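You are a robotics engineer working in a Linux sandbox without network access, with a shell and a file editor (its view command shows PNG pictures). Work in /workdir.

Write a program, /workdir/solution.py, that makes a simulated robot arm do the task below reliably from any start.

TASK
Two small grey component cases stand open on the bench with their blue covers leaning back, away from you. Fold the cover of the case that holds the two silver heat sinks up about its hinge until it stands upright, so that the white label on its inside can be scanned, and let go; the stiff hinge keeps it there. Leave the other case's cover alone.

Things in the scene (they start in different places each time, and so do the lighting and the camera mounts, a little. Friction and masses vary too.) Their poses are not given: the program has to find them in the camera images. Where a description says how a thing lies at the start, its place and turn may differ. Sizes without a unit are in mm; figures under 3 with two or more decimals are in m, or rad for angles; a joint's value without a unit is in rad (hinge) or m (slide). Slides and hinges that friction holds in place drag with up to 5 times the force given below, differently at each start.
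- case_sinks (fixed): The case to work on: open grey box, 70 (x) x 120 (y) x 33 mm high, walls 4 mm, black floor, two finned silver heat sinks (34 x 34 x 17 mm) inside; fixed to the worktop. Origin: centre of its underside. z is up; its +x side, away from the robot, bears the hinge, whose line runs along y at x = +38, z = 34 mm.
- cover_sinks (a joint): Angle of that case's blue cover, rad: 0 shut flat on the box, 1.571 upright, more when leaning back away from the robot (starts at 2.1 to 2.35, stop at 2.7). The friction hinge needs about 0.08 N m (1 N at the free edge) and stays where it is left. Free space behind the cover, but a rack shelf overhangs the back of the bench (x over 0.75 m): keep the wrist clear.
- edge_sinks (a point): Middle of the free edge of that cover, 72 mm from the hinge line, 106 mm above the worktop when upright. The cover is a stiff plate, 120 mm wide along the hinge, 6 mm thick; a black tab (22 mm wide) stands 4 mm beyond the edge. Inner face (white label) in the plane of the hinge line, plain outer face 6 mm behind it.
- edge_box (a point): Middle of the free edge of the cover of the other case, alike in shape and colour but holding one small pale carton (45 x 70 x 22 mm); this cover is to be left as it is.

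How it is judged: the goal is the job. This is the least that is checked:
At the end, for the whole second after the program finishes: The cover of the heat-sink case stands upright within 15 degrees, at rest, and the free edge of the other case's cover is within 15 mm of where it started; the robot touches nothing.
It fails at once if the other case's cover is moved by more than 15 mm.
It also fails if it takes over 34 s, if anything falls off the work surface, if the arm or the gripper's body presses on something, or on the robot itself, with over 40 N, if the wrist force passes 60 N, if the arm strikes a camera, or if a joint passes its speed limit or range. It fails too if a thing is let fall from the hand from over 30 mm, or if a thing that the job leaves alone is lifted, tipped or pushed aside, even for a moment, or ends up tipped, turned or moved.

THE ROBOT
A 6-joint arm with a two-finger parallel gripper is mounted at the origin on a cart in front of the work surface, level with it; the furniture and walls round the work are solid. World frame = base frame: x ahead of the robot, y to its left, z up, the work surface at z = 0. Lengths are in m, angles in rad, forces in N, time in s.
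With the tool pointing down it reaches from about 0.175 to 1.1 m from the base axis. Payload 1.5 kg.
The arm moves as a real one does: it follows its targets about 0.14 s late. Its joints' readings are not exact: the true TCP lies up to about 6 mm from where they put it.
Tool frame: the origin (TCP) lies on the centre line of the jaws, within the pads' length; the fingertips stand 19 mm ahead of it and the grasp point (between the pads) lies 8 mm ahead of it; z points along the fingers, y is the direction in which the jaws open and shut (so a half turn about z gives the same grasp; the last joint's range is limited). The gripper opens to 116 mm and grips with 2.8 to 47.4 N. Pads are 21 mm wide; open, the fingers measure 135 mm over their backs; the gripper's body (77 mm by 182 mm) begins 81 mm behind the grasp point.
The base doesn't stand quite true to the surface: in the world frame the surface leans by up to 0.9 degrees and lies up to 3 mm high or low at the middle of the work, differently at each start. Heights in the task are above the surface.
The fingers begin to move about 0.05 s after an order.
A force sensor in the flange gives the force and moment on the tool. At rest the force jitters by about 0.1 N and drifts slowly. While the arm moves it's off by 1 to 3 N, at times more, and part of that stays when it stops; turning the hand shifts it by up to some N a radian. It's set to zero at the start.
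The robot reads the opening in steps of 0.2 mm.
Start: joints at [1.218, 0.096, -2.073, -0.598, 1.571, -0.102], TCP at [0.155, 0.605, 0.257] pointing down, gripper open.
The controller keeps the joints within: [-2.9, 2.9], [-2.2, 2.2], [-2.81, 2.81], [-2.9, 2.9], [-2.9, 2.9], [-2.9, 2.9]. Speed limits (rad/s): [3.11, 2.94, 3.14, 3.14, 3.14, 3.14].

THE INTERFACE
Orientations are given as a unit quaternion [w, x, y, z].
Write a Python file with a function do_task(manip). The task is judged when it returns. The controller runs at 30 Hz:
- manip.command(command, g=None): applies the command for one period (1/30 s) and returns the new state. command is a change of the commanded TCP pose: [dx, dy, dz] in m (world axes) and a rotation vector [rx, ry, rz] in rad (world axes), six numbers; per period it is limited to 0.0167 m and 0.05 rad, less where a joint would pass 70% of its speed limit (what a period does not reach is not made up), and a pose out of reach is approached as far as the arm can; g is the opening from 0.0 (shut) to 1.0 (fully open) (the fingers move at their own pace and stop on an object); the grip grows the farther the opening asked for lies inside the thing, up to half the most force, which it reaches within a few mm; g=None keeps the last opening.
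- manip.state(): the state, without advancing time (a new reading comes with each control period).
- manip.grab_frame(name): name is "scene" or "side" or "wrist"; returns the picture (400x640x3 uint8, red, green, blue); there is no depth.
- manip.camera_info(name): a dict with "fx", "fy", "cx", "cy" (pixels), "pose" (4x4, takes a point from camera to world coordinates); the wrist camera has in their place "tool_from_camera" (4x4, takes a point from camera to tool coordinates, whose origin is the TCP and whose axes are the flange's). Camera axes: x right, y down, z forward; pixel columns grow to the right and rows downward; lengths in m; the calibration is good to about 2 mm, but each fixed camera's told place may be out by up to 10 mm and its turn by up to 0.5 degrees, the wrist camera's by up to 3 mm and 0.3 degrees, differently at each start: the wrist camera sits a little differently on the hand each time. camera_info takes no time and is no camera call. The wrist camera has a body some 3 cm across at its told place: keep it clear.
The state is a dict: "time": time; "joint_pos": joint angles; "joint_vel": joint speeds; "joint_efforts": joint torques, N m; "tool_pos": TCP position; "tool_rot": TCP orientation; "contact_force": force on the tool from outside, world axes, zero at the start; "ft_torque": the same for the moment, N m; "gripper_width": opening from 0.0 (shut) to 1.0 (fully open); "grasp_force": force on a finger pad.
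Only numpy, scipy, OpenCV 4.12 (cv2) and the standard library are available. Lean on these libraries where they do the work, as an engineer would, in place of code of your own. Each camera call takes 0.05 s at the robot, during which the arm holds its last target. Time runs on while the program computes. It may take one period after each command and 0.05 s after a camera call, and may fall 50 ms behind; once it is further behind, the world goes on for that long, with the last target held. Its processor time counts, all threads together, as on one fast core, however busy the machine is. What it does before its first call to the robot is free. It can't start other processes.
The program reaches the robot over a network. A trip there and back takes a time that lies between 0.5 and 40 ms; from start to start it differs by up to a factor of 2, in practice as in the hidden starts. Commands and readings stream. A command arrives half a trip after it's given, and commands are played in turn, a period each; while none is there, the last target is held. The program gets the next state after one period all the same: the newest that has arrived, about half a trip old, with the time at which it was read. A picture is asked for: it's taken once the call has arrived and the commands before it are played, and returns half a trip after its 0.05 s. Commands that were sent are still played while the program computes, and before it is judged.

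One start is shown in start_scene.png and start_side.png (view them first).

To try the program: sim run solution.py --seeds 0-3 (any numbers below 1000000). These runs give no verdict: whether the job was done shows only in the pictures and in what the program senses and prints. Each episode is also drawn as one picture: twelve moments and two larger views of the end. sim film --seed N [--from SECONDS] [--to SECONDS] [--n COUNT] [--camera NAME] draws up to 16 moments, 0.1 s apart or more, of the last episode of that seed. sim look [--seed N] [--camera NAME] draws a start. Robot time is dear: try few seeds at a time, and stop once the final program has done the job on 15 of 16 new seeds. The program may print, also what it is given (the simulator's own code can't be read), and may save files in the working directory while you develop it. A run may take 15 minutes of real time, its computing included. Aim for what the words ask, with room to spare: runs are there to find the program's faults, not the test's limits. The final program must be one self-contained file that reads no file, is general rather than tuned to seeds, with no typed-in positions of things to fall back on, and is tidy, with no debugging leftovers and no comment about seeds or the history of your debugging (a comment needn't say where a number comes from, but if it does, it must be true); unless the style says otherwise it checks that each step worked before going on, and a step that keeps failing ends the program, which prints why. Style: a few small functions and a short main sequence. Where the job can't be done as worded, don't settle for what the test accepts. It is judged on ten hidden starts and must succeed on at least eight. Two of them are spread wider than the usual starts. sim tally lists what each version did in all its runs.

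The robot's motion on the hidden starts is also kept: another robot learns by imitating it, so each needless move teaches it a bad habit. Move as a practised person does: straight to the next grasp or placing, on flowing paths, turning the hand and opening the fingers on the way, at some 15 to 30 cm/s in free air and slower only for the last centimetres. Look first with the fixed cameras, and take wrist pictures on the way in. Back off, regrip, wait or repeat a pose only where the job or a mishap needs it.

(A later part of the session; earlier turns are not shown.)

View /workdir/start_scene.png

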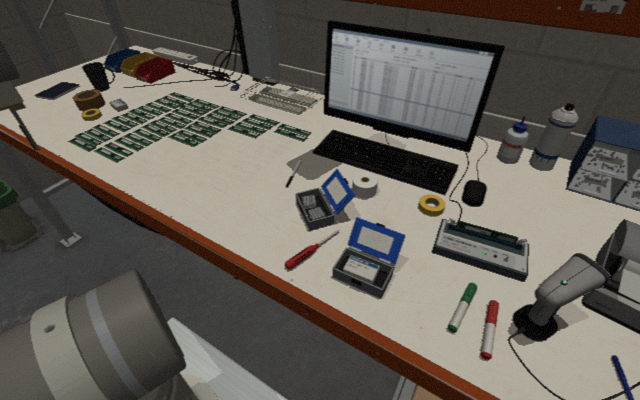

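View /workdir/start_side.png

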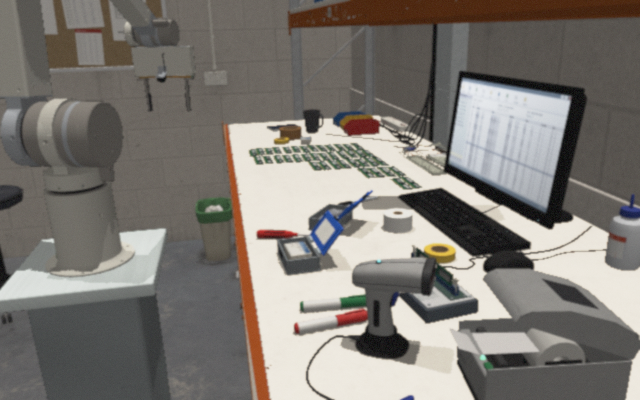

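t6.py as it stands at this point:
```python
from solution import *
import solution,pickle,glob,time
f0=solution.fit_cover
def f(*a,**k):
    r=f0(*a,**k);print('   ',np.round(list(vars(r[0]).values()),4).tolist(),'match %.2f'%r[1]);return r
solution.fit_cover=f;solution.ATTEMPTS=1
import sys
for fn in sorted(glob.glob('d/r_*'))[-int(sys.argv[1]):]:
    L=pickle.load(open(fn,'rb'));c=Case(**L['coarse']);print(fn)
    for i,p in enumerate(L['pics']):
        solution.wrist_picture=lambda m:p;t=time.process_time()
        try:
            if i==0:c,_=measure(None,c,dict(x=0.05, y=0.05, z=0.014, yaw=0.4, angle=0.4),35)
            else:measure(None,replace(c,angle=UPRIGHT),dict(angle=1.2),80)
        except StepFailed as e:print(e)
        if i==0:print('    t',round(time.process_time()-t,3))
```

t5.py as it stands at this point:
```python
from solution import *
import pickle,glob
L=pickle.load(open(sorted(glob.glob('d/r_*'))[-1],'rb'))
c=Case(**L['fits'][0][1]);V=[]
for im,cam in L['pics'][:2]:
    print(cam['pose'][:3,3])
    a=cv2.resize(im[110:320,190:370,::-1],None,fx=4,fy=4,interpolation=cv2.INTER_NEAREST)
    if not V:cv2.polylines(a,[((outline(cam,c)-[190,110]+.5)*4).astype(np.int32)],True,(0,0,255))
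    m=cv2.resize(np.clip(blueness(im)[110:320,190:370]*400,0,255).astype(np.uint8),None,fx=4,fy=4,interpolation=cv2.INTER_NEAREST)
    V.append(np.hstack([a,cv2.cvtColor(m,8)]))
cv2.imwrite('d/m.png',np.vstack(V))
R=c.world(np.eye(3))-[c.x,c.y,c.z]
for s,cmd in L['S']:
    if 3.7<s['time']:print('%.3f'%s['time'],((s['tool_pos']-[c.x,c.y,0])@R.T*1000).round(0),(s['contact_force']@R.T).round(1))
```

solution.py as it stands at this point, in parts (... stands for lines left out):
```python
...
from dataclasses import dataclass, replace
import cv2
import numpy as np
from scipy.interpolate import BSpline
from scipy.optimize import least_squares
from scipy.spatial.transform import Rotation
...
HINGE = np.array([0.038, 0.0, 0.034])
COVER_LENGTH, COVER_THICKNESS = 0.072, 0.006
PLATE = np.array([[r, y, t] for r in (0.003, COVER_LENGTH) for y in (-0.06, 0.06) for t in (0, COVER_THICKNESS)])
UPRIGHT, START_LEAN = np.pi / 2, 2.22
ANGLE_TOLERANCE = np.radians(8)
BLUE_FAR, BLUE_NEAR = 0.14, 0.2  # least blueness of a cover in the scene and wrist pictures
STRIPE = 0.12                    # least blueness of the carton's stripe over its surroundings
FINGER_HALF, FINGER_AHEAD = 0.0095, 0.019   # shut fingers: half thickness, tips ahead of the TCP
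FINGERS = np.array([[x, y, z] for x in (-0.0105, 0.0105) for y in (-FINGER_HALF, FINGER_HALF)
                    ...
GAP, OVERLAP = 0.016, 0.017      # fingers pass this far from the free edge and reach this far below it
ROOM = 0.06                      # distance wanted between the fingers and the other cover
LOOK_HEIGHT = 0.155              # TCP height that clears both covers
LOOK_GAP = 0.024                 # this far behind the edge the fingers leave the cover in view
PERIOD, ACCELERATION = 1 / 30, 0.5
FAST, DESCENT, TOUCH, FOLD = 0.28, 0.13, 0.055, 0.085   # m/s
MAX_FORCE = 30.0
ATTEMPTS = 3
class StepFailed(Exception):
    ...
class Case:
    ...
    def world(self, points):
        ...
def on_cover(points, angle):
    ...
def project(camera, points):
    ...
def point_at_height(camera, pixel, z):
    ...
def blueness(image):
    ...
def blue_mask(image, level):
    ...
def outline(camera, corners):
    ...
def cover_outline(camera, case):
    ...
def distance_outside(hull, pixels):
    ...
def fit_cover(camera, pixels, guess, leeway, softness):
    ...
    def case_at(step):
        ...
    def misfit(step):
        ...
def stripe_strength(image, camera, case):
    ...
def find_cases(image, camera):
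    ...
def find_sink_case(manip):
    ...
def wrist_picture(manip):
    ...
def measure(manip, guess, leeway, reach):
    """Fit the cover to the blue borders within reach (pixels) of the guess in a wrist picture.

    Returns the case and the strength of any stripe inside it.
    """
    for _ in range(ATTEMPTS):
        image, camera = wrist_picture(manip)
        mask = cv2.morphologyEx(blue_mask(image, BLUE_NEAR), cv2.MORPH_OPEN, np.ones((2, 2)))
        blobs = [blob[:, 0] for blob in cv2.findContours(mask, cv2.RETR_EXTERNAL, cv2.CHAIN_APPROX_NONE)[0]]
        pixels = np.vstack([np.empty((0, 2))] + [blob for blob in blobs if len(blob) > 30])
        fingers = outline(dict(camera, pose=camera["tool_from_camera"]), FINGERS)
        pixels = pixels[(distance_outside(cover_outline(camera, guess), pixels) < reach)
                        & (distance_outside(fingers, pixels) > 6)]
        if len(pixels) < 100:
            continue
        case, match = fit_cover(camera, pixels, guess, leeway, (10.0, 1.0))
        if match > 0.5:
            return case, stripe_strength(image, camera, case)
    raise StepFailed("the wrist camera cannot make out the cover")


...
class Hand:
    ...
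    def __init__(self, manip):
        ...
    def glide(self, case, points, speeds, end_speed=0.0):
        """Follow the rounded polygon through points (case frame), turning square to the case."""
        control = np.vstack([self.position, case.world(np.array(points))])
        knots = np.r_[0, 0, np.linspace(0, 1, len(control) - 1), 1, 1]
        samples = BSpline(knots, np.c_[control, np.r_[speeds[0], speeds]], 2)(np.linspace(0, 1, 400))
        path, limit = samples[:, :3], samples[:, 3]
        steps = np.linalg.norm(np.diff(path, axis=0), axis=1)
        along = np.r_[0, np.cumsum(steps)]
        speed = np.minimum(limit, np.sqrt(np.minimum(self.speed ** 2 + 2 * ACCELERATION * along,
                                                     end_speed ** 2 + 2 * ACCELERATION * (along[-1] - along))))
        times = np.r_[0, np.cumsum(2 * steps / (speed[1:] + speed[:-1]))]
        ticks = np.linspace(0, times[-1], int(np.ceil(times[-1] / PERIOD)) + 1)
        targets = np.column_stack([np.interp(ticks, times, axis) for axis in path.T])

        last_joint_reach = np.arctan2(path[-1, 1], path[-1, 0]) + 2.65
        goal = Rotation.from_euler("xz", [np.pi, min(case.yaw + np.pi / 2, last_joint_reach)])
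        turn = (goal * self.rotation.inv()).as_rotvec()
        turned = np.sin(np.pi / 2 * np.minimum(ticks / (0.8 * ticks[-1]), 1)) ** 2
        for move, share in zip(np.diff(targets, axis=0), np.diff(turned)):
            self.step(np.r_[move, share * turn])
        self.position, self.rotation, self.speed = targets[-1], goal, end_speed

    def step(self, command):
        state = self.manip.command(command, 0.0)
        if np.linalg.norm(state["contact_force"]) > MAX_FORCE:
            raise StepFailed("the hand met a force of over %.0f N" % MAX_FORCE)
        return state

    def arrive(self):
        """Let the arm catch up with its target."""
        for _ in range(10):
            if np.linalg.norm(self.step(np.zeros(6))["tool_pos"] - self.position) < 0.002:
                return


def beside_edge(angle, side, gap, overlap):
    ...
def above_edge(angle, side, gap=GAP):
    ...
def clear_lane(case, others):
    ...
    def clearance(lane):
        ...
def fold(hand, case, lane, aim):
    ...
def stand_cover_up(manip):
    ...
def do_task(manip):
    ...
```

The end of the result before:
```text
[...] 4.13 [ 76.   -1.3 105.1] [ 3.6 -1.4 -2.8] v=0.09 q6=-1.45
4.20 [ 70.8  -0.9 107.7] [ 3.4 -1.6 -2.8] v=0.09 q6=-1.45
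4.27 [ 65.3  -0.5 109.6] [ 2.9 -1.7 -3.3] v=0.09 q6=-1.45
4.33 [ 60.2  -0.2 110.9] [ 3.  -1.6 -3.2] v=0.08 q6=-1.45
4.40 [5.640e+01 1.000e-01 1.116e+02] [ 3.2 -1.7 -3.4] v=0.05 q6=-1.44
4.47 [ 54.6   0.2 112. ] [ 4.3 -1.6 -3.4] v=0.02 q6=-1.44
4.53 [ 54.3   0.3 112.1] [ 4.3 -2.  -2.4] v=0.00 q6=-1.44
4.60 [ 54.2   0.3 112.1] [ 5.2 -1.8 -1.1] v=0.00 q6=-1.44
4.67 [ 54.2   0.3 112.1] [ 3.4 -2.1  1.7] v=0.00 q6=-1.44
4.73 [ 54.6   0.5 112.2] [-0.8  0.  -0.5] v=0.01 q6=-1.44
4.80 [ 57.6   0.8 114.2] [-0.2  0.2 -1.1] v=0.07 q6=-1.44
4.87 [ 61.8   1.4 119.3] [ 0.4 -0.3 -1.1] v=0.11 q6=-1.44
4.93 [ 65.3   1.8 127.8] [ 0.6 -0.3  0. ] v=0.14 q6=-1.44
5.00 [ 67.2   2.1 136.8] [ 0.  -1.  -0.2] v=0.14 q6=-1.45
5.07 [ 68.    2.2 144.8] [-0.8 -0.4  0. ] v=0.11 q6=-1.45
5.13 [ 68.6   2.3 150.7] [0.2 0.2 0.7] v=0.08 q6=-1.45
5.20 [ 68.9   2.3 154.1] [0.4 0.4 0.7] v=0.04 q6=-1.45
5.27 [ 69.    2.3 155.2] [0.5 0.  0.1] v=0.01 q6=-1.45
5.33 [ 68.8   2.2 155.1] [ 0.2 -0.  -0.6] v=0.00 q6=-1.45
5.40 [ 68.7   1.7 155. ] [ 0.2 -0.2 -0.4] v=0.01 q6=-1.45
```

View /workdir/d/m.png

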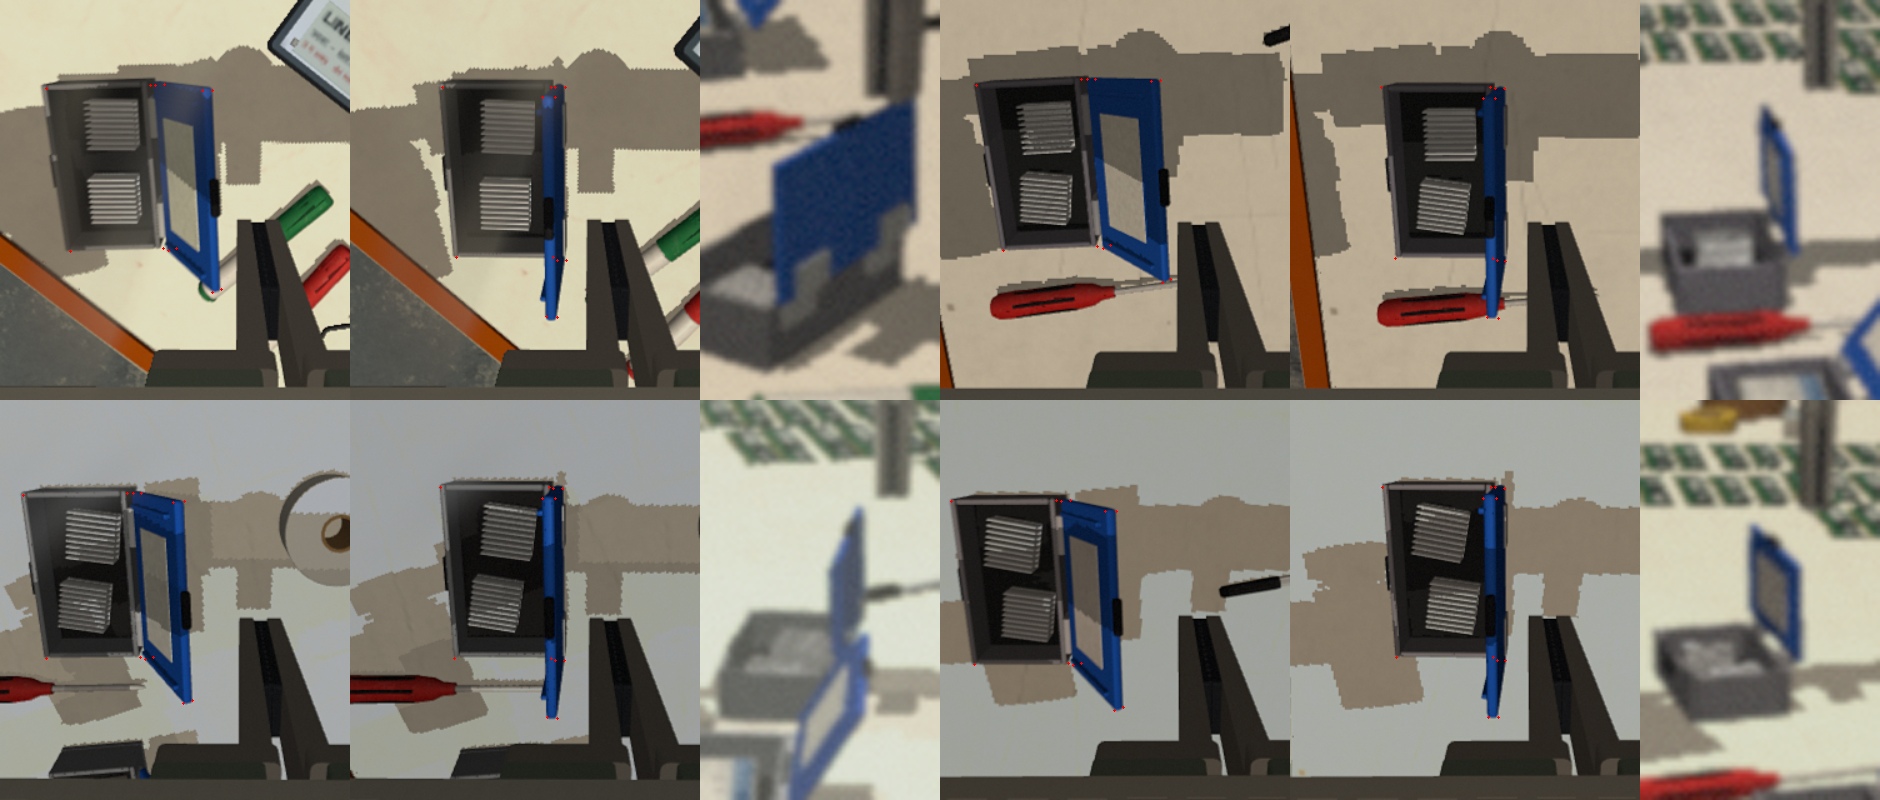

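```bash
cd /workdir; python3 - <<'E'
s=open('solution.py').read()
s=s.replace('''        self.position, self.rotation, self.speed = targets[-1], goal, end_speed
''','''        self.rotation, self.speed = goal, end_speed
''')
s=s.replace('''        if np.linalg.norm(state["contact_force"]) > MAX_FORCE:
''','''        self.position = self.position + command[:3]
        if np.linalg.norm(state["contact_force"]) > MAX_FORCE:
            self.manip.command(np.r_[state["tool_pos"] - self.position, 0, 0, 0])   # stop pressing
''')
s=s.replace("self.position) < 0.002","self.position) < 0.003")
s=s.replace('''    """Fit the cover to the blue borders within reach (pixels) of the guess in a wrist picture.
''','''    """Fit the cover to a wrist picture's blue borders within reach (pixels) of the guess and off the fingers.
''')
open('solution.py','w').write(s)
E
cat solution.py; sim run solution.py --seeds 300-307
cat > ends.py <<'E'
import cv2,glob,sys,os,numpy as np
T=[]
for s in range(int(sys.argv[1]),int(sys.argv[2])+1):
    im=cv2.imread(max(glob.glob(f'pics/film_*_{s}.png'),key=os.path.getmtime))[675:]
    t=np.hstack([im[60:400,130:400],cv2.resize(im[160:330,780:1010],None,fx=2,fy=2,interpolation=cv2.INTER_CUBIC)]);cv2.putText(t,str(s),(5,20),0,.7,(0,0,255),2);T.append(t)
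cv2.imwrite('d/m.png',np.vstack([np.hstack(T[i:i+2]) for i in range(0,len(T),2)]))
E
python3 ends.py 300 307
```

View /workdir/d/m.png

```text
"""Fold the cover of the heat-sink case upright.

The scene camera finds both cases and tells them apart. The hand, fingers shut, swings in behind
the cover, measures it with the wrist camera on the way down, draws it up along the hinge's arc,
lifts away and checks the angle.
"""
from dataclasses import dataclass, replace

import cv2
import numpy as np
from scipy.interpolate import BSpline
from scipy.optimize import least_squares
from scipy.spatial.transform import Rotation

cv2.setNumThreads(1)

# Case frame: x towards the hinge, y along it. Cover frame: out from the hinge, along it, into the plate.
HINGE = np.array([0.038, 0.0, 0.034])
COVER_LENGTH, COVER_THICKNESS = 0.072, 0.006
PLATE = np.array([[r, y, t] for r in (0.003, COVER_LENGTH) for y in (-0.06, 0.06) for t in (0, COVER_THICKNESS)])
UPRIGHT, START_LEAN = np.pi / 2, 2.22
ANGLE_TOLERANCE = np.radians(8)

BLUE_FAR, BLUE_NEAR = 0.14, 0.2  # least blueness of a cover in the scene and wrist pictures
STRIPE = 0.12                    # least blueness of the carton's stripe over its surroundings
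FINGER_HALF, FINGER_AHEAD = 0.0095, 0.019   # shut fingers: half thickness, tips ahead of the TCP
FINGERS = np.array([[x, y, z] for x in (-0.0105, 0.0105) for y in (-FINGER_HALF, FINGER_HALF)
                    for z in (-0.06, FINGER_AHEAD)])
GAP, OVERLAP = 0.016, 0.017      # fingers pass this far from the free edge and reach this far below it
ROOM = 0.06                      # distance wanted between the fingers and the other cover
LOOK_HEIGHT = 0.155              # TCP height that clears both covers
LOOK_GAP = 0.024                 # this far behind the edge the fingers leave the cover in view
PERIOD, ACCELERATION = 1 / 30, 0.5
FAST, DESCENT, TOUCH, FOLD = 0.28, 0.13, 0.055, 0.085   # m/s
MAX_FORCE = 30.0
ATTEMPTS = 3


class StepFailed(Exception):
    pass


@dataclass
class Case:
    x: float
    y: float
    z: float
    yaw: float
    angle: float

    def world(self, points):
        """Case frame to world frame."""
        c, s = np.cos(self.yaw), np.sin(self.yaw)
        return points @ np.array([[c, s, 0], [-s, c, 0], [0, 0, 1]]) + [self.x, self.y, self.z]


def on_cover(points, angle):
    """Cover frame to case frame."""
    c, s = np.cos(angle), np.sin(angle)
    return points @ np.array([[-c, 0, s], [0, 1, 0], [s, 0, c]]) + HINGE


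# ---------------------------------------------------------------- seeing

def project(camera, points):
    local = (points - camera["pose"][:3, 3]) @ camera["pose"][:3, :3]
    return local[..., :2] / local[..., 2:] * [camera["fx"], camera["fy"]] + [camera["cx"], camera["cy"]]


def point_at_height(camera, pixel, z):
    origin = camera["pose"][:3, 3]
    ray = camera["pose"][:3, :3] @ [(pixel[0] - camera["cx"]) / camera["fx"],
                                    (pixel[1] - camera["cy"]) / camera["fy"], 1]
    return origin + ray * (z - origin[2]) / ray[2]


def blueness(image):
    red, green, blue = cv2.split(image.astype(np.float32))
    return (blue - (red + green) / 2) / (blue + 25)


def blue_mask(image, level):
    colour = blueness(image)
    cold_light = max(0.0, np.median(colour[::8, ::8]))
    return (colour > level + cold_light).astype(np.uint8)


def outline(camera, corners):
    pixels = project(camera, corners)
    return pixels[cv2.convexHull(pixels.astype(np.float32), returnPoints=False)[:, 0]]


def cover_outline(camera, case):
    return outline(camera, case.world(on_cover(PLATE, case.angle)))


def distance_outside(hull, pixels):
    """How far the outer side of each border pixel lies outside a convex outline."""
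    sides = np.roll(hull, -1, axis=0) - hull
    normals = sides[:, ::-1] * [1, -1] / np.linalg.norm(sides, axis=1, keepdims=True)
    return (pixels @ normals.T - (hull * normals).sum(axis=1)).max(axis=1) + 0.5


def fit_cover(camera, pixels, guess, leeway, softness):
    """Fit the fields named in leeway, each within that distance of the guess, to the border pixels.

    Returns the case and the share of its outline that was matched (0 if the leeway did not suffice).
    """
    start, scale = np.array([getattr(guess, name) for name in leeway]), np.array(list(leeway.values()))

    def case_at(step):
        return replace(guess, **dict(zip(leeway, start + step * scale)))

    def misfit(step):
        return distance_outside(cover_outline(camera, case_at(step)), pixels)

    step = np.zeros(len(leeway))
    for soft in softness:
        step = least_squares(misfit, step, bounds=(-1, 1), loss="cauchy", f_scale=soft, ftol=1e-4, max_nfev=15).x
    hull = cover_outline(camera, case_at(step))
    perimeter = np.abs(hull - np.roll(hull, 1, axis=0)).max(axis=1).sum()
    match = np.sum(np.abs(misfit(step)) < 2.5) / perimeter
    return case_at(step), match if np.abs(step).max() < 0.98 else 0.0


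def stripe_strength(image, camera, case):
    """The carton has a blue stripe; nothing in the heat-sink case is blue."""
    grid = np.stack(np.meshgrid(np.linspace(-0.025, 0.027, 27), np.linspace(-0.04, 0.04, 41), 0.024), -1)[:, :, 0]
    inside = cv2.remap(image, project(camera, case.world(grid)).astype(np.float32), None, cv2.INTER_LINEAR)
    colour = blueness(cv2.blur(inside, (3, 7)))
    return np.percentile(colour, 96) - np.median(colour)


def find_cases(image, camera):
    """Every case in the scene picture: a blue blob on the bench that fits the cover's shape."""
    mask = blue_mask(cv2.GaussianBlur(image, (5, 5), 0.8), BLUE_FAR)
    contours, tree = cv2.findContours(mask, cv2.RETR_CCOMP, cv2.CHAIN_APPROX_NONE)
    middle = on_cover(np.array([COVER_LENGTH / 2, 0, 0]), START_LEAN)
    cases = []
    for index, blob in enumerate(contours):
        if tree[0, index, 3] >= 0 or not 150 < cv2.contourArea(blob) < 5000:
            continue
        # Covers that overlap in the picture make one blob, but each label is a hole of its own.
        labels = [hole for hole, link in zip(contours, tree[0]) if link[3] == index and cv2.contourArea(hole) > 30]
        for shape in labels or [blob]:
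            x, y, _ = point_at_height(camera, shape[:, 0].mean(axis=0), middle[2])
            if not (0.25 < x < 0.8 and abs(y) < 0.5):
                continue
            guesses = [Case(x - middle[0] * np.cos(yaw), y - middle[0] * np.sin(yaw), 0, yaw, START_LEAN)
                       for yaw in (-0.7, -0.2, 0.4)]
            fits = [fit_cover(camera, blob[:, 0], guess, dict(x=0.1, y=0.1, yaw=1.2), (2.0,)) for guess in guesses]
            case, match = max(fits, key=lambda fit: fit[1])
            filled = cv2.contourArea(blob) / cv2.contourArea(cover_outline(camera, case).astype(np.float32))
            if match > 0.6 and filled > 0.45:
                cases.append(case)
    return cases


def find_sink_case(manip):
    """The heat-sink case, and the others."""
    camera = manip.camera_info("scene")
    for _ in range(ATTEMPTS):
        image = manip.grab_frame("scene")
        cases = sorted(find_cases(image, camera), key=lambda c: np.linalg.norm(camera["pose"][:2, 3] - [c.x, c.y]))
        unstriped = [case for case in cases if stripe_strength(image, camera, case) < STRIPE]
        if unstriped or len(cases) == 2:
            # Only the farther case can have a blue cover across its contents, so trust the nearer one.
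            sinks = unstriped[0] if unstriped else cases[1]
            return sinks, [case for case in cases if case is not sinks]
    raise StepFailed("the scene camera shows no case with heat sinks")


def wrist_picture(manip):
    """A wrist picture and the camera as it stood when the picture was taken."""
    before = manip.state()
    image = manip.grab_frame("wrist")
    after = manip.state()
    share = max(0.0, 0.5 - 0.025 / max(after["time"] - before["time"], PERIOD))
    tool = np.eye(4)
    tool[:3, :3] = Rotation.from_quat(before["tool_rot"], scalar_first=True).as_matrix()
    tool[:3, 3] = (1 - share) * np.asarray(before["tool_pos"]) + share * np.asarray(after["tool_pos"])
    camera = manip.camera_info("wrist")
    return image, dict(camera, pose=tool @ camera["tool_from_camera"])


def measure(manip, guess, leeway, reach):
    """Fit the cover to a wrist picture's blue borders within reach (pixels) of the guess and off the fingers.

    Returns the case and the strength of any stripe inside it.
    """
    for _ in range(ATTEMPTS):
        image, camera = wrist_picture(manip)
        mask = cv2.morphologyEx(blue_mask(image, BLUE_NEAR), cv2.MORPH_OPEN, np.ones((2, 2)))
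        blobs = [blob[:, 0] for blob in cv2.findContours(mask, cv2.RETR_EXTERNAL, cv2.CHAIN_APPROX_NONE)[0]]
        pixels = np.vstack([np.empty((0, 2))] + [blob for blob in blobs if len(blob) > 30])
        fingers = outline(dict(camera, pose=camera["tool_from_camera"]), FINGERS)
        pixels = pixels[(distance_outside(cover_outline(camera, guess), pixels) < reach)
                        & (distance_outside(fingers, pixels) > 6)]
        if len(pixels) < 100:
            continue
        case, match = fit_cover(camera, pixels, guess, leeway, (10.0, 1.0))
        if match > 0.5:
            return case, stripe_strength(image, camera, case)
    raise StepFailed("the wrist camera cannot make out the cover")


# ---------------------------------------------------------------- moving

class Hand:
    """Streams smooth paths with the fingers shut and pointing down, keeping the commanded pose."""

    def __init__(self, manip):
        state = manip.state()
        self.manip = manip
        self.position = np.array(state["tool_pos"])
        self.rotation = Rotation.from_quat(state["tool_rot"], scalar_first=True)
        self.speed = 0.0

    def glide(self, case, points, speeds, end_speed=0.0):
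        """Follow the rounded polygon through points (case frame), turning square to the case."""
        control = np.vstack([self.position, case.world(np.array(points))])
        knots = np.r_[0, 0, np.linspace(0, 1, len(control) - 1), 1, 1]
        samples = BSpline(knots, np.c_[control, np.r_[speeds[0], speeds]], 2)(np.linspace(0, 1, 400))
        path, limit = samples[:, :3], samples[:, 3]
        steps = np.linalg.norm(np.diff(path, axis=0), axis=1)
        along = np.r_[0, np.cumsum(steps)]
        speed = np.minimum(limit, np.sqrt(np.minimum(self.speed ** 2 + 2 * ACCELERATION * along,
                                                     end_speed ** 2 + 2 * ACCELERATION * (along[-1] - along))))
        times = np.r_[0, np.cumsum(2 * steps / (speed[1:] + speed[:-1]))]
        ticks = np.linspace(0, times[-1], int(np.ceil(times[-1] / PERIOD)) + 1)
        targets = np.column_stack([np.interp(ticks, times, axis) for axis in path.T])

        last_joint_reach = np.arctan2(path[-1, 1], path[-1, 0]) + 2.65
        goal = Rotation.from_euler("xz", [np.pi, min(case.yaw + np.pi / 2, last_joint_reach)])
        turn = (goal * self.rotation.inv()).as_rotvec()
        turned = np.sin(np.pi / 2 * np.minimum(ticks / (0.8 * ticks[-1]), 1)) ** 2
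        for move, share in zip(np.diff(targets, axis=0), np.diff(turned)):
            self.step(np.r_[move, share * turn])
        self.rotation, self.speed = goal, end_speed

    def step(self, command):
        state = self.manip.command(command, 0.0)
        self.position = self.position + command[:3]
        if np.linalg.norm(state["contact_force"]) > MAX_FORCE:
            self.manip.command(np.r_[state["tool_pos"] - self.position, 0, 0, 0])   # stop pressing
            raise StepFailed("the hand met a force of over %.0f N" % MAX_FORCE)
        return state

    def arrive(self):
        """Let the arm catch up with its target."""
        for _ in range(10):
            if np.linalg.norm(self.step(np.zeros(6))["tool_pos"] - self.position) < 0.003:
                return


def beside_edge(angle, side, gap, overlap):
    """TCP (case frame) with the fingers next to the free edge: side +1 is behind the cover, -1 in front."""
    edge = on_cover(np.array([COVER_LENGTH, 0, COVER_THICKNESS * (side > 0)]), angle)
    return edge + [side * (FINGER_HALF + gap), 0, FINGER_AHEAD - overlap]


def above_edge(angle, side, gap=GAP):
    return np.r_[beside_edge(angle, side, gap, 0)[:2], LOOK_HEIGHT]


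def clear_lane(case, others):
    """Where along the edge to push: its middle, unless another cover is too close to that spot."""
    plate = np.array([[r, y, 0] for r in np.linspace(0, COVER_LENGTH, 8) for y in np.linspace(-0.06, 0.06, 13)])

    def clearance(lane):
        fingers = case.world(beside_edge(case.angle, 1, GAP, OVERLAP) + [0, lane, 0])
        return min([ROOM] + [np.linalg.norm(other.world(on_cover(plate, other.angle)) - fingers, axis=1).min()
                             for other in others])

    return max((0, -0.02, 0.02, -0.04, 0.04), key=clearance)


def fold(hand, case, lane, aim):
    """Dip in beside the free edge, carry it round the hinge to the angle aim, and lift to look from behind it."""
    side = np.sign(case.angle - aim)
    dip = [beside_edge(case.angle, side, GAP, -0.015), beside_edge(case.angle, side, GAP, OVERLAP + 0.002)]
    # Rising a little faster than the edge makes friction help the fold instead of jamming it.
    arc = [beside_edge(angle, side, 0, overlap)
           for angle, overlap in zip(np.linspace(case.angle, aim, 5), np.linspace(OVERLAP, OVERLAP - 0.003, 5))]
    lift = [beside_edge(aim, side, GAP, OVERLAP - 0.005), above_edge(aim, side), above_edge(aim, 1)]
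    hand.glide(case, np.add(dip + arc, [0, lane, 0]), [DESCENT, TOUCH, TOUCH] + [FOLD] * 4)
    hand.arrive()
    hand.glide(case, np.add(lift, [0, lane, 0]), [DESCENT, FAST, FAST])
    hand.arrive()


def stand_cover_up(manip):
    case, others = find_sink_case(manip)
    lane = clear_lane(case, others)
    hand = Hand(manip)
    viewpoint = above_edge(case.angle, 1, LOOK_GAP)
    # The picture is taken once the hand is heading straight down, where its motion blurs least.
    hand.glide(case, [viewpoint + [0, 0, 0.08], viewpoint + [0, 0, 0.015]], [FAST, FAST], end_speed=DESCENT)
    hand.glide(case, [viewpoint, viewpoint - [0, 0, 0.01]], [DESCENT, DESCENT], end_speed=FOLD)
    case, stripe = measure(manip, case, dict(x=0.05, y=0.05, z=0.014, yaw=0.4, angle=0.4), reach=35)
    if stripe > STRIPE:
        raise StepFailed("the wrist camera shows the carton in this case")
    aim = UPRIGHT
    for _ in range(ATTEMPTS):
        fold(hand, case, lane, aim)
        case, _ = measure(manip, replace(case, angle=UPRIGHT), dict(angle=1.2), reach=80)
        error = case.angle - UPRIGHT
        if abs(error) < ANGLE_TOLERANCE:
            return error
        aim -= np.clip(error, -0.05, 0.05)
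    raise StepFailed("the cover is still %.0f degrees from upright" % np.degrees(error))


def do_task(manip):
    try:
        print("The cover stands %+.1f degrees from upright." % np.degrees(stand_cover_up(manip)))
    except StepFailed as reason:
        print("Stopped:", reason)
seed 300: ran (7.26 s)
  peaks (forces smoothed over 0.04 s; joint_speed as a share of its limit): {'wrist_N': 6.93, 'joint_speed': 0.29}
  printed:
    The cover stands +0.9 degrees from upright.
seed 301: ran (7.27 s)
  peaks (forces smoothed over 0.04 s; joint_speed as a share of its limit): {'wrist_N': 12.62, 'joint_speed': 0.31}
  printed:
    Stopped: the wrist camera cannot make out the cover
seed 302: ran (7.56 s)
  peaks (forces smoothed over 0.04 s; joint_speed as a share of its limit): {'wrist_N': 5.75, 'joint_speed': 0.29}
  printed:
    Stopped: the wrist camera cannot make out the cover
seed 303: ran (7.73 s)
  peaks (forces smoothed over 0.04 s; joint_speed as a share of its limit): {'wrist_N': 2.23, 'joint_speed': 0.24}
  printed:
    The cover stands -0.1 degrees from upright.
seed 304: ran (6.54 s)
  peaks (forces smoothed over 0.04 s; joint_speed as a share of its limit): {'wrist_N': 7.54, 'joint_speed': 0.18}
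  printed:
    The cover stands -2.1 degrees from upright.
seed 305: ran (7.5 s)
  peaks (forces smoothed over 0.04 s; joint_speed as a share of its limit): {'wrist_N': 5.64, 'joint_speed': 0.2}
  printed:
    The cover stands -0.2 degrees from upright.
seed 306: ran (7.63 s)
  peaks (forces smoothed over 0.04 s; joint_speed as a share of its limit): {'wrist_N': 3.09, 'joint_speed': 0.29}
  printed:
    The cover stands +0.0 degrees from upright.
seed 307: ran (6.67 s)
  peaks (forces smoothed over 0.04 s; joint_speed as a share of its limit): {'wrist_N': 3.69, 'joint_speed': 0.29}
  printed:
    The cover stands +1.6 degrees from upright.
seed 300 drawn, picture: /workdir/pics/film_21_300.png
seed 301 drawn, picture: /workdir/pics/film_21_301.png
seed 302 drawn, picture: /workdir/pics/film_21_302.png
seed 303 drawn, picture: /workdir/pics/film_21_303.png
seed 304 drawn, picture: /workdir/pics/film_21_304.png
seed 305 drawn, picture: /workdir/pics/film_21_305.png
seed 306 drawn, picture: /workdir/pics/film_21_306.png
seed 307 drawn, picture: /workdir/pics/film_21_307.png
8 run
```

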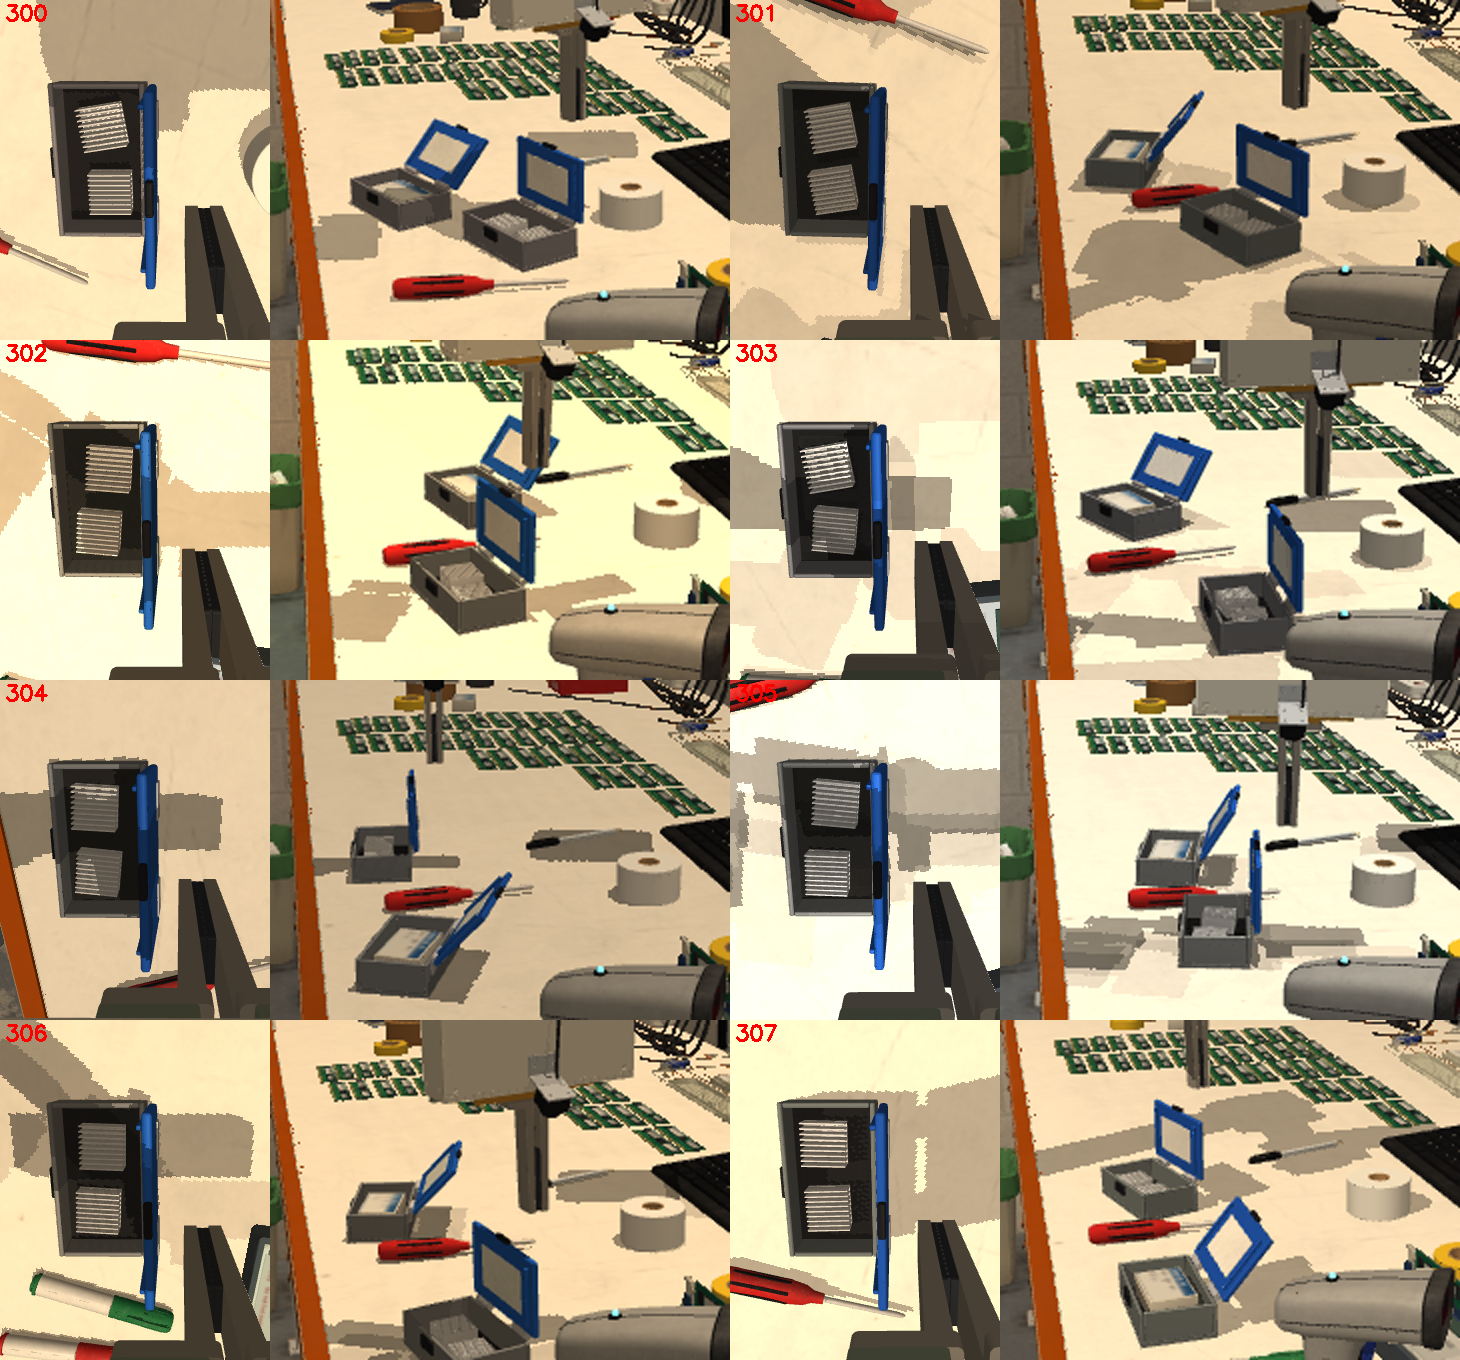

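```bash
cd /workdir; cat solution.py dbg_tail.py > dbg.py; sim run dbg.py --seeds 301-302; python3 t6.py 2; cat > t5.py <<'E'
from solution import *
import pickle,glob
W=[]
for fn in sorted(glob.glob('d/r_*'))[-2:]:
  L=pickle.load(open(fn,'rb'))
  c=Case(**L['fits'][0][1]);V=[]
  for im,cam in L['pics'][:2]:
    a=cv2.resize(im[110:330,230:340,::-1],None,fx=4,fy=4,interpolation=cv2.INTER_NEAREST)
    cv2.polylines(a,[((cover_outline(cam,c if not V else replace(c,angle=UPRIGHT))-[230,110]+.5)*4).astype(np.int32)],True,(0,0,255))
    m=cv2.resize(blue_mask(im,.2)[110:330,230:340]*255,None,fx=4,fy=4,interpolation=cv2.INTER_NEAREST)
    V.append(np.hstack([a,cv2.cvtColor(m,8)]))
  W.append(np.hstack(V))
cv2.imwrite('d/m.png',np.vstack(W))
E
python3 t5.py
```

View /workdir/d/m.png

```text
seed 301: ran (7.33 s)
  peaks (forces smoothed over 0.04 s; joint_speed as a share of its limit): {'wrist_N': 12.62, 'joint_speed': 0.31}
  printed:
    lane 0 1
    coarse [ 0.5297 -0.0798  0.      0.4299  2.22  ]
    3.69 [0.5311, -0.0854, -0.0001, 0.4744, 2.004] stripe 0.03
    Stopped: the wrist camera cannot make out the cover
seed 302: ran (7.68 s, 0.06 s of it while the program computed)
  peaks (forces smoothed over 0.04 s; joint_speed as a share of its limit): {'wrist_N': 5.74, 'joint_speed': 0.29}
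  printed:
    lane 0 1
    coarse [ 0.4679 -0.1412  0.      0.2781  2.22  ]
    3.82 [0.4779, -0.1488, -0.0007, 0.2766, 2.2245] stripe 0.04
    Stopped: the wrist camera cannot make out the cover
seed 301 drawn, picture: /workdir/pics/film_23_301.png
seed 302 drawn, picture: /workdir/pics/film_23_302.png
2 run
d/r_1799215966099.pkl
    [0.5293, -0.0755, 0.014, 0.4494, 2.0728] match 0.00
the wrist camera cannot make out the cover
    t 0.037
    [0.5297, -0.0798, 0.0, 0.4299, 2.0195] match 0.65
    [0.5297, -0.0798, 0.0, 0.4299, 1.5396] match 0.16
the wrist camera cannot make out the cover
the wrist camera cannot make out the cover
    [0.5297, -0.0798, 0.0, 0.4299, 1.5387] match 0.15
the wrist camera cannot make out the cover
d/r_1799215968169.pkl
    [0.4779, -0.1488, -0.0007, 0.2766, 2.2245] match 0.94
    t 0.026
    [0.4779, -0.1488, -0.0007, 0.2766, 1.5662] match 0.47
the wrist camera cannot make out the cover
    [0.4779, -0.1488, -0.0007, 0.2766, 1.5667] match 0.47
the wrist camera cannot make out the cover
    [0.4779, -0.1488, -0.0007, 0.2766, 1.5669] match 0.47
the wrist camera cannot make out the cover
```

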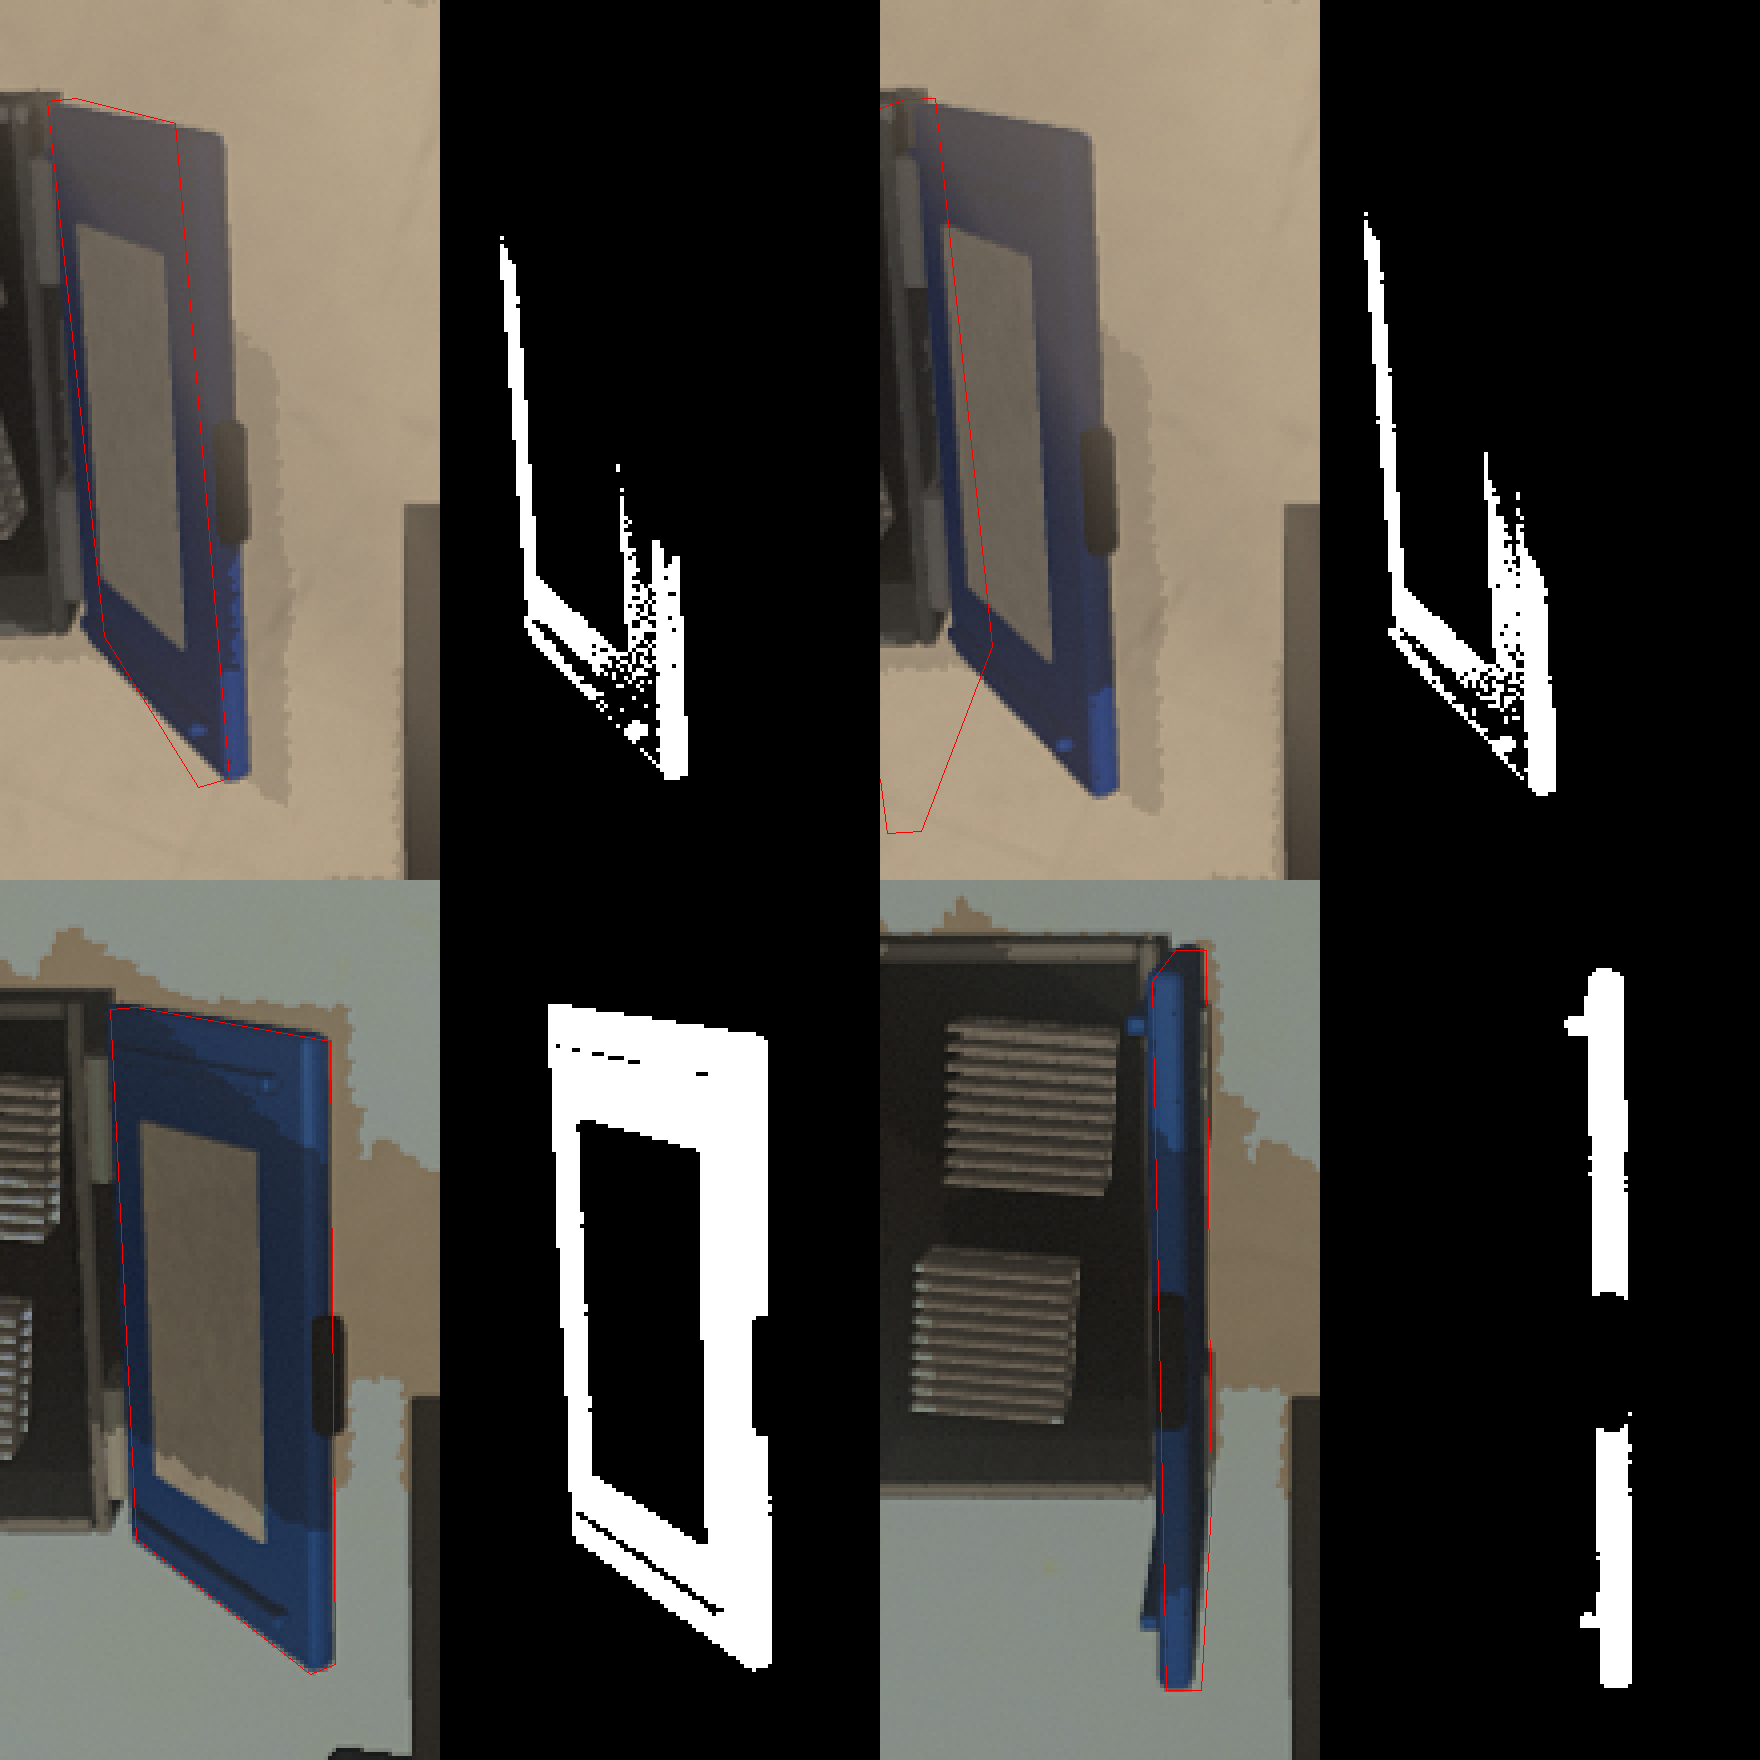

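```bash
cd /workdir; cat > t7.py <<'E'
from solution import *
import pickle,glob
T=[]
def feat(im):
    f=cv2.GaussianBlur(im,(3,3),.6).astype(np.float32);w=np.median(f[::8,::8].reshape(-1,3),0);f=f*(150/w)
    return (f[...,2]-f[...,0])/(f[...,2]+25),w
fs=sorted(glob.glob('d/r_*'))
for fn in fs[:3]+fs[4:6]+fs[7:]:
  L=pickle.load(open(fn,'rb'))
  for im,cam in (L['pics'][0],L['pics'][-1]):
    F,w=feat(im);print(w)
    F=F[110:330,170:350]
    col=np.array([[0,0,0],[90,90,90],[255,0,0],[0,200,0],[0,255,255],[0,0,255],[255,255,255]],np.uint8)[np.digitize(F,[.05,.1,.15,.2,.25,.3])]
    T.append(np.hstack([im[110:330,170:350,::-1],col]))
T+=[T[0]*0]*(-len(T)%4)
cv2.imwrite('d/m.png',cv2.resize(np.vstack([np.hstack(T[i:i+4]) for i in range(0,len(T),4)]),None,fx=1.25,fy=1.25))
E
python3 t7.py
```

View /workdir/d/m.png

```text
[144.5 135.  117. ]
[144. 134. 116.]
[172.  154.  124.5]
[167. 150. 121.]
[141. 114. 111.]
[133. 101. 112.]
[164. 157. 143.]
[167.  165.  149.5]
[140. 131. 117.]
[142. 133. 119.]
[150. 124. 110.]
[136.  116.5 100. ]
[120.5  96.   83. ]
[126.  104.  101.5]
[140. 133. 121.]
[156. 159. 151.]
[157. 160. 150.]
[157.  156.  146.5]
[156. 140. 117.]
[148. 133. 111.]
[137. 143. 133.]
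[133. 139. 126.]
```

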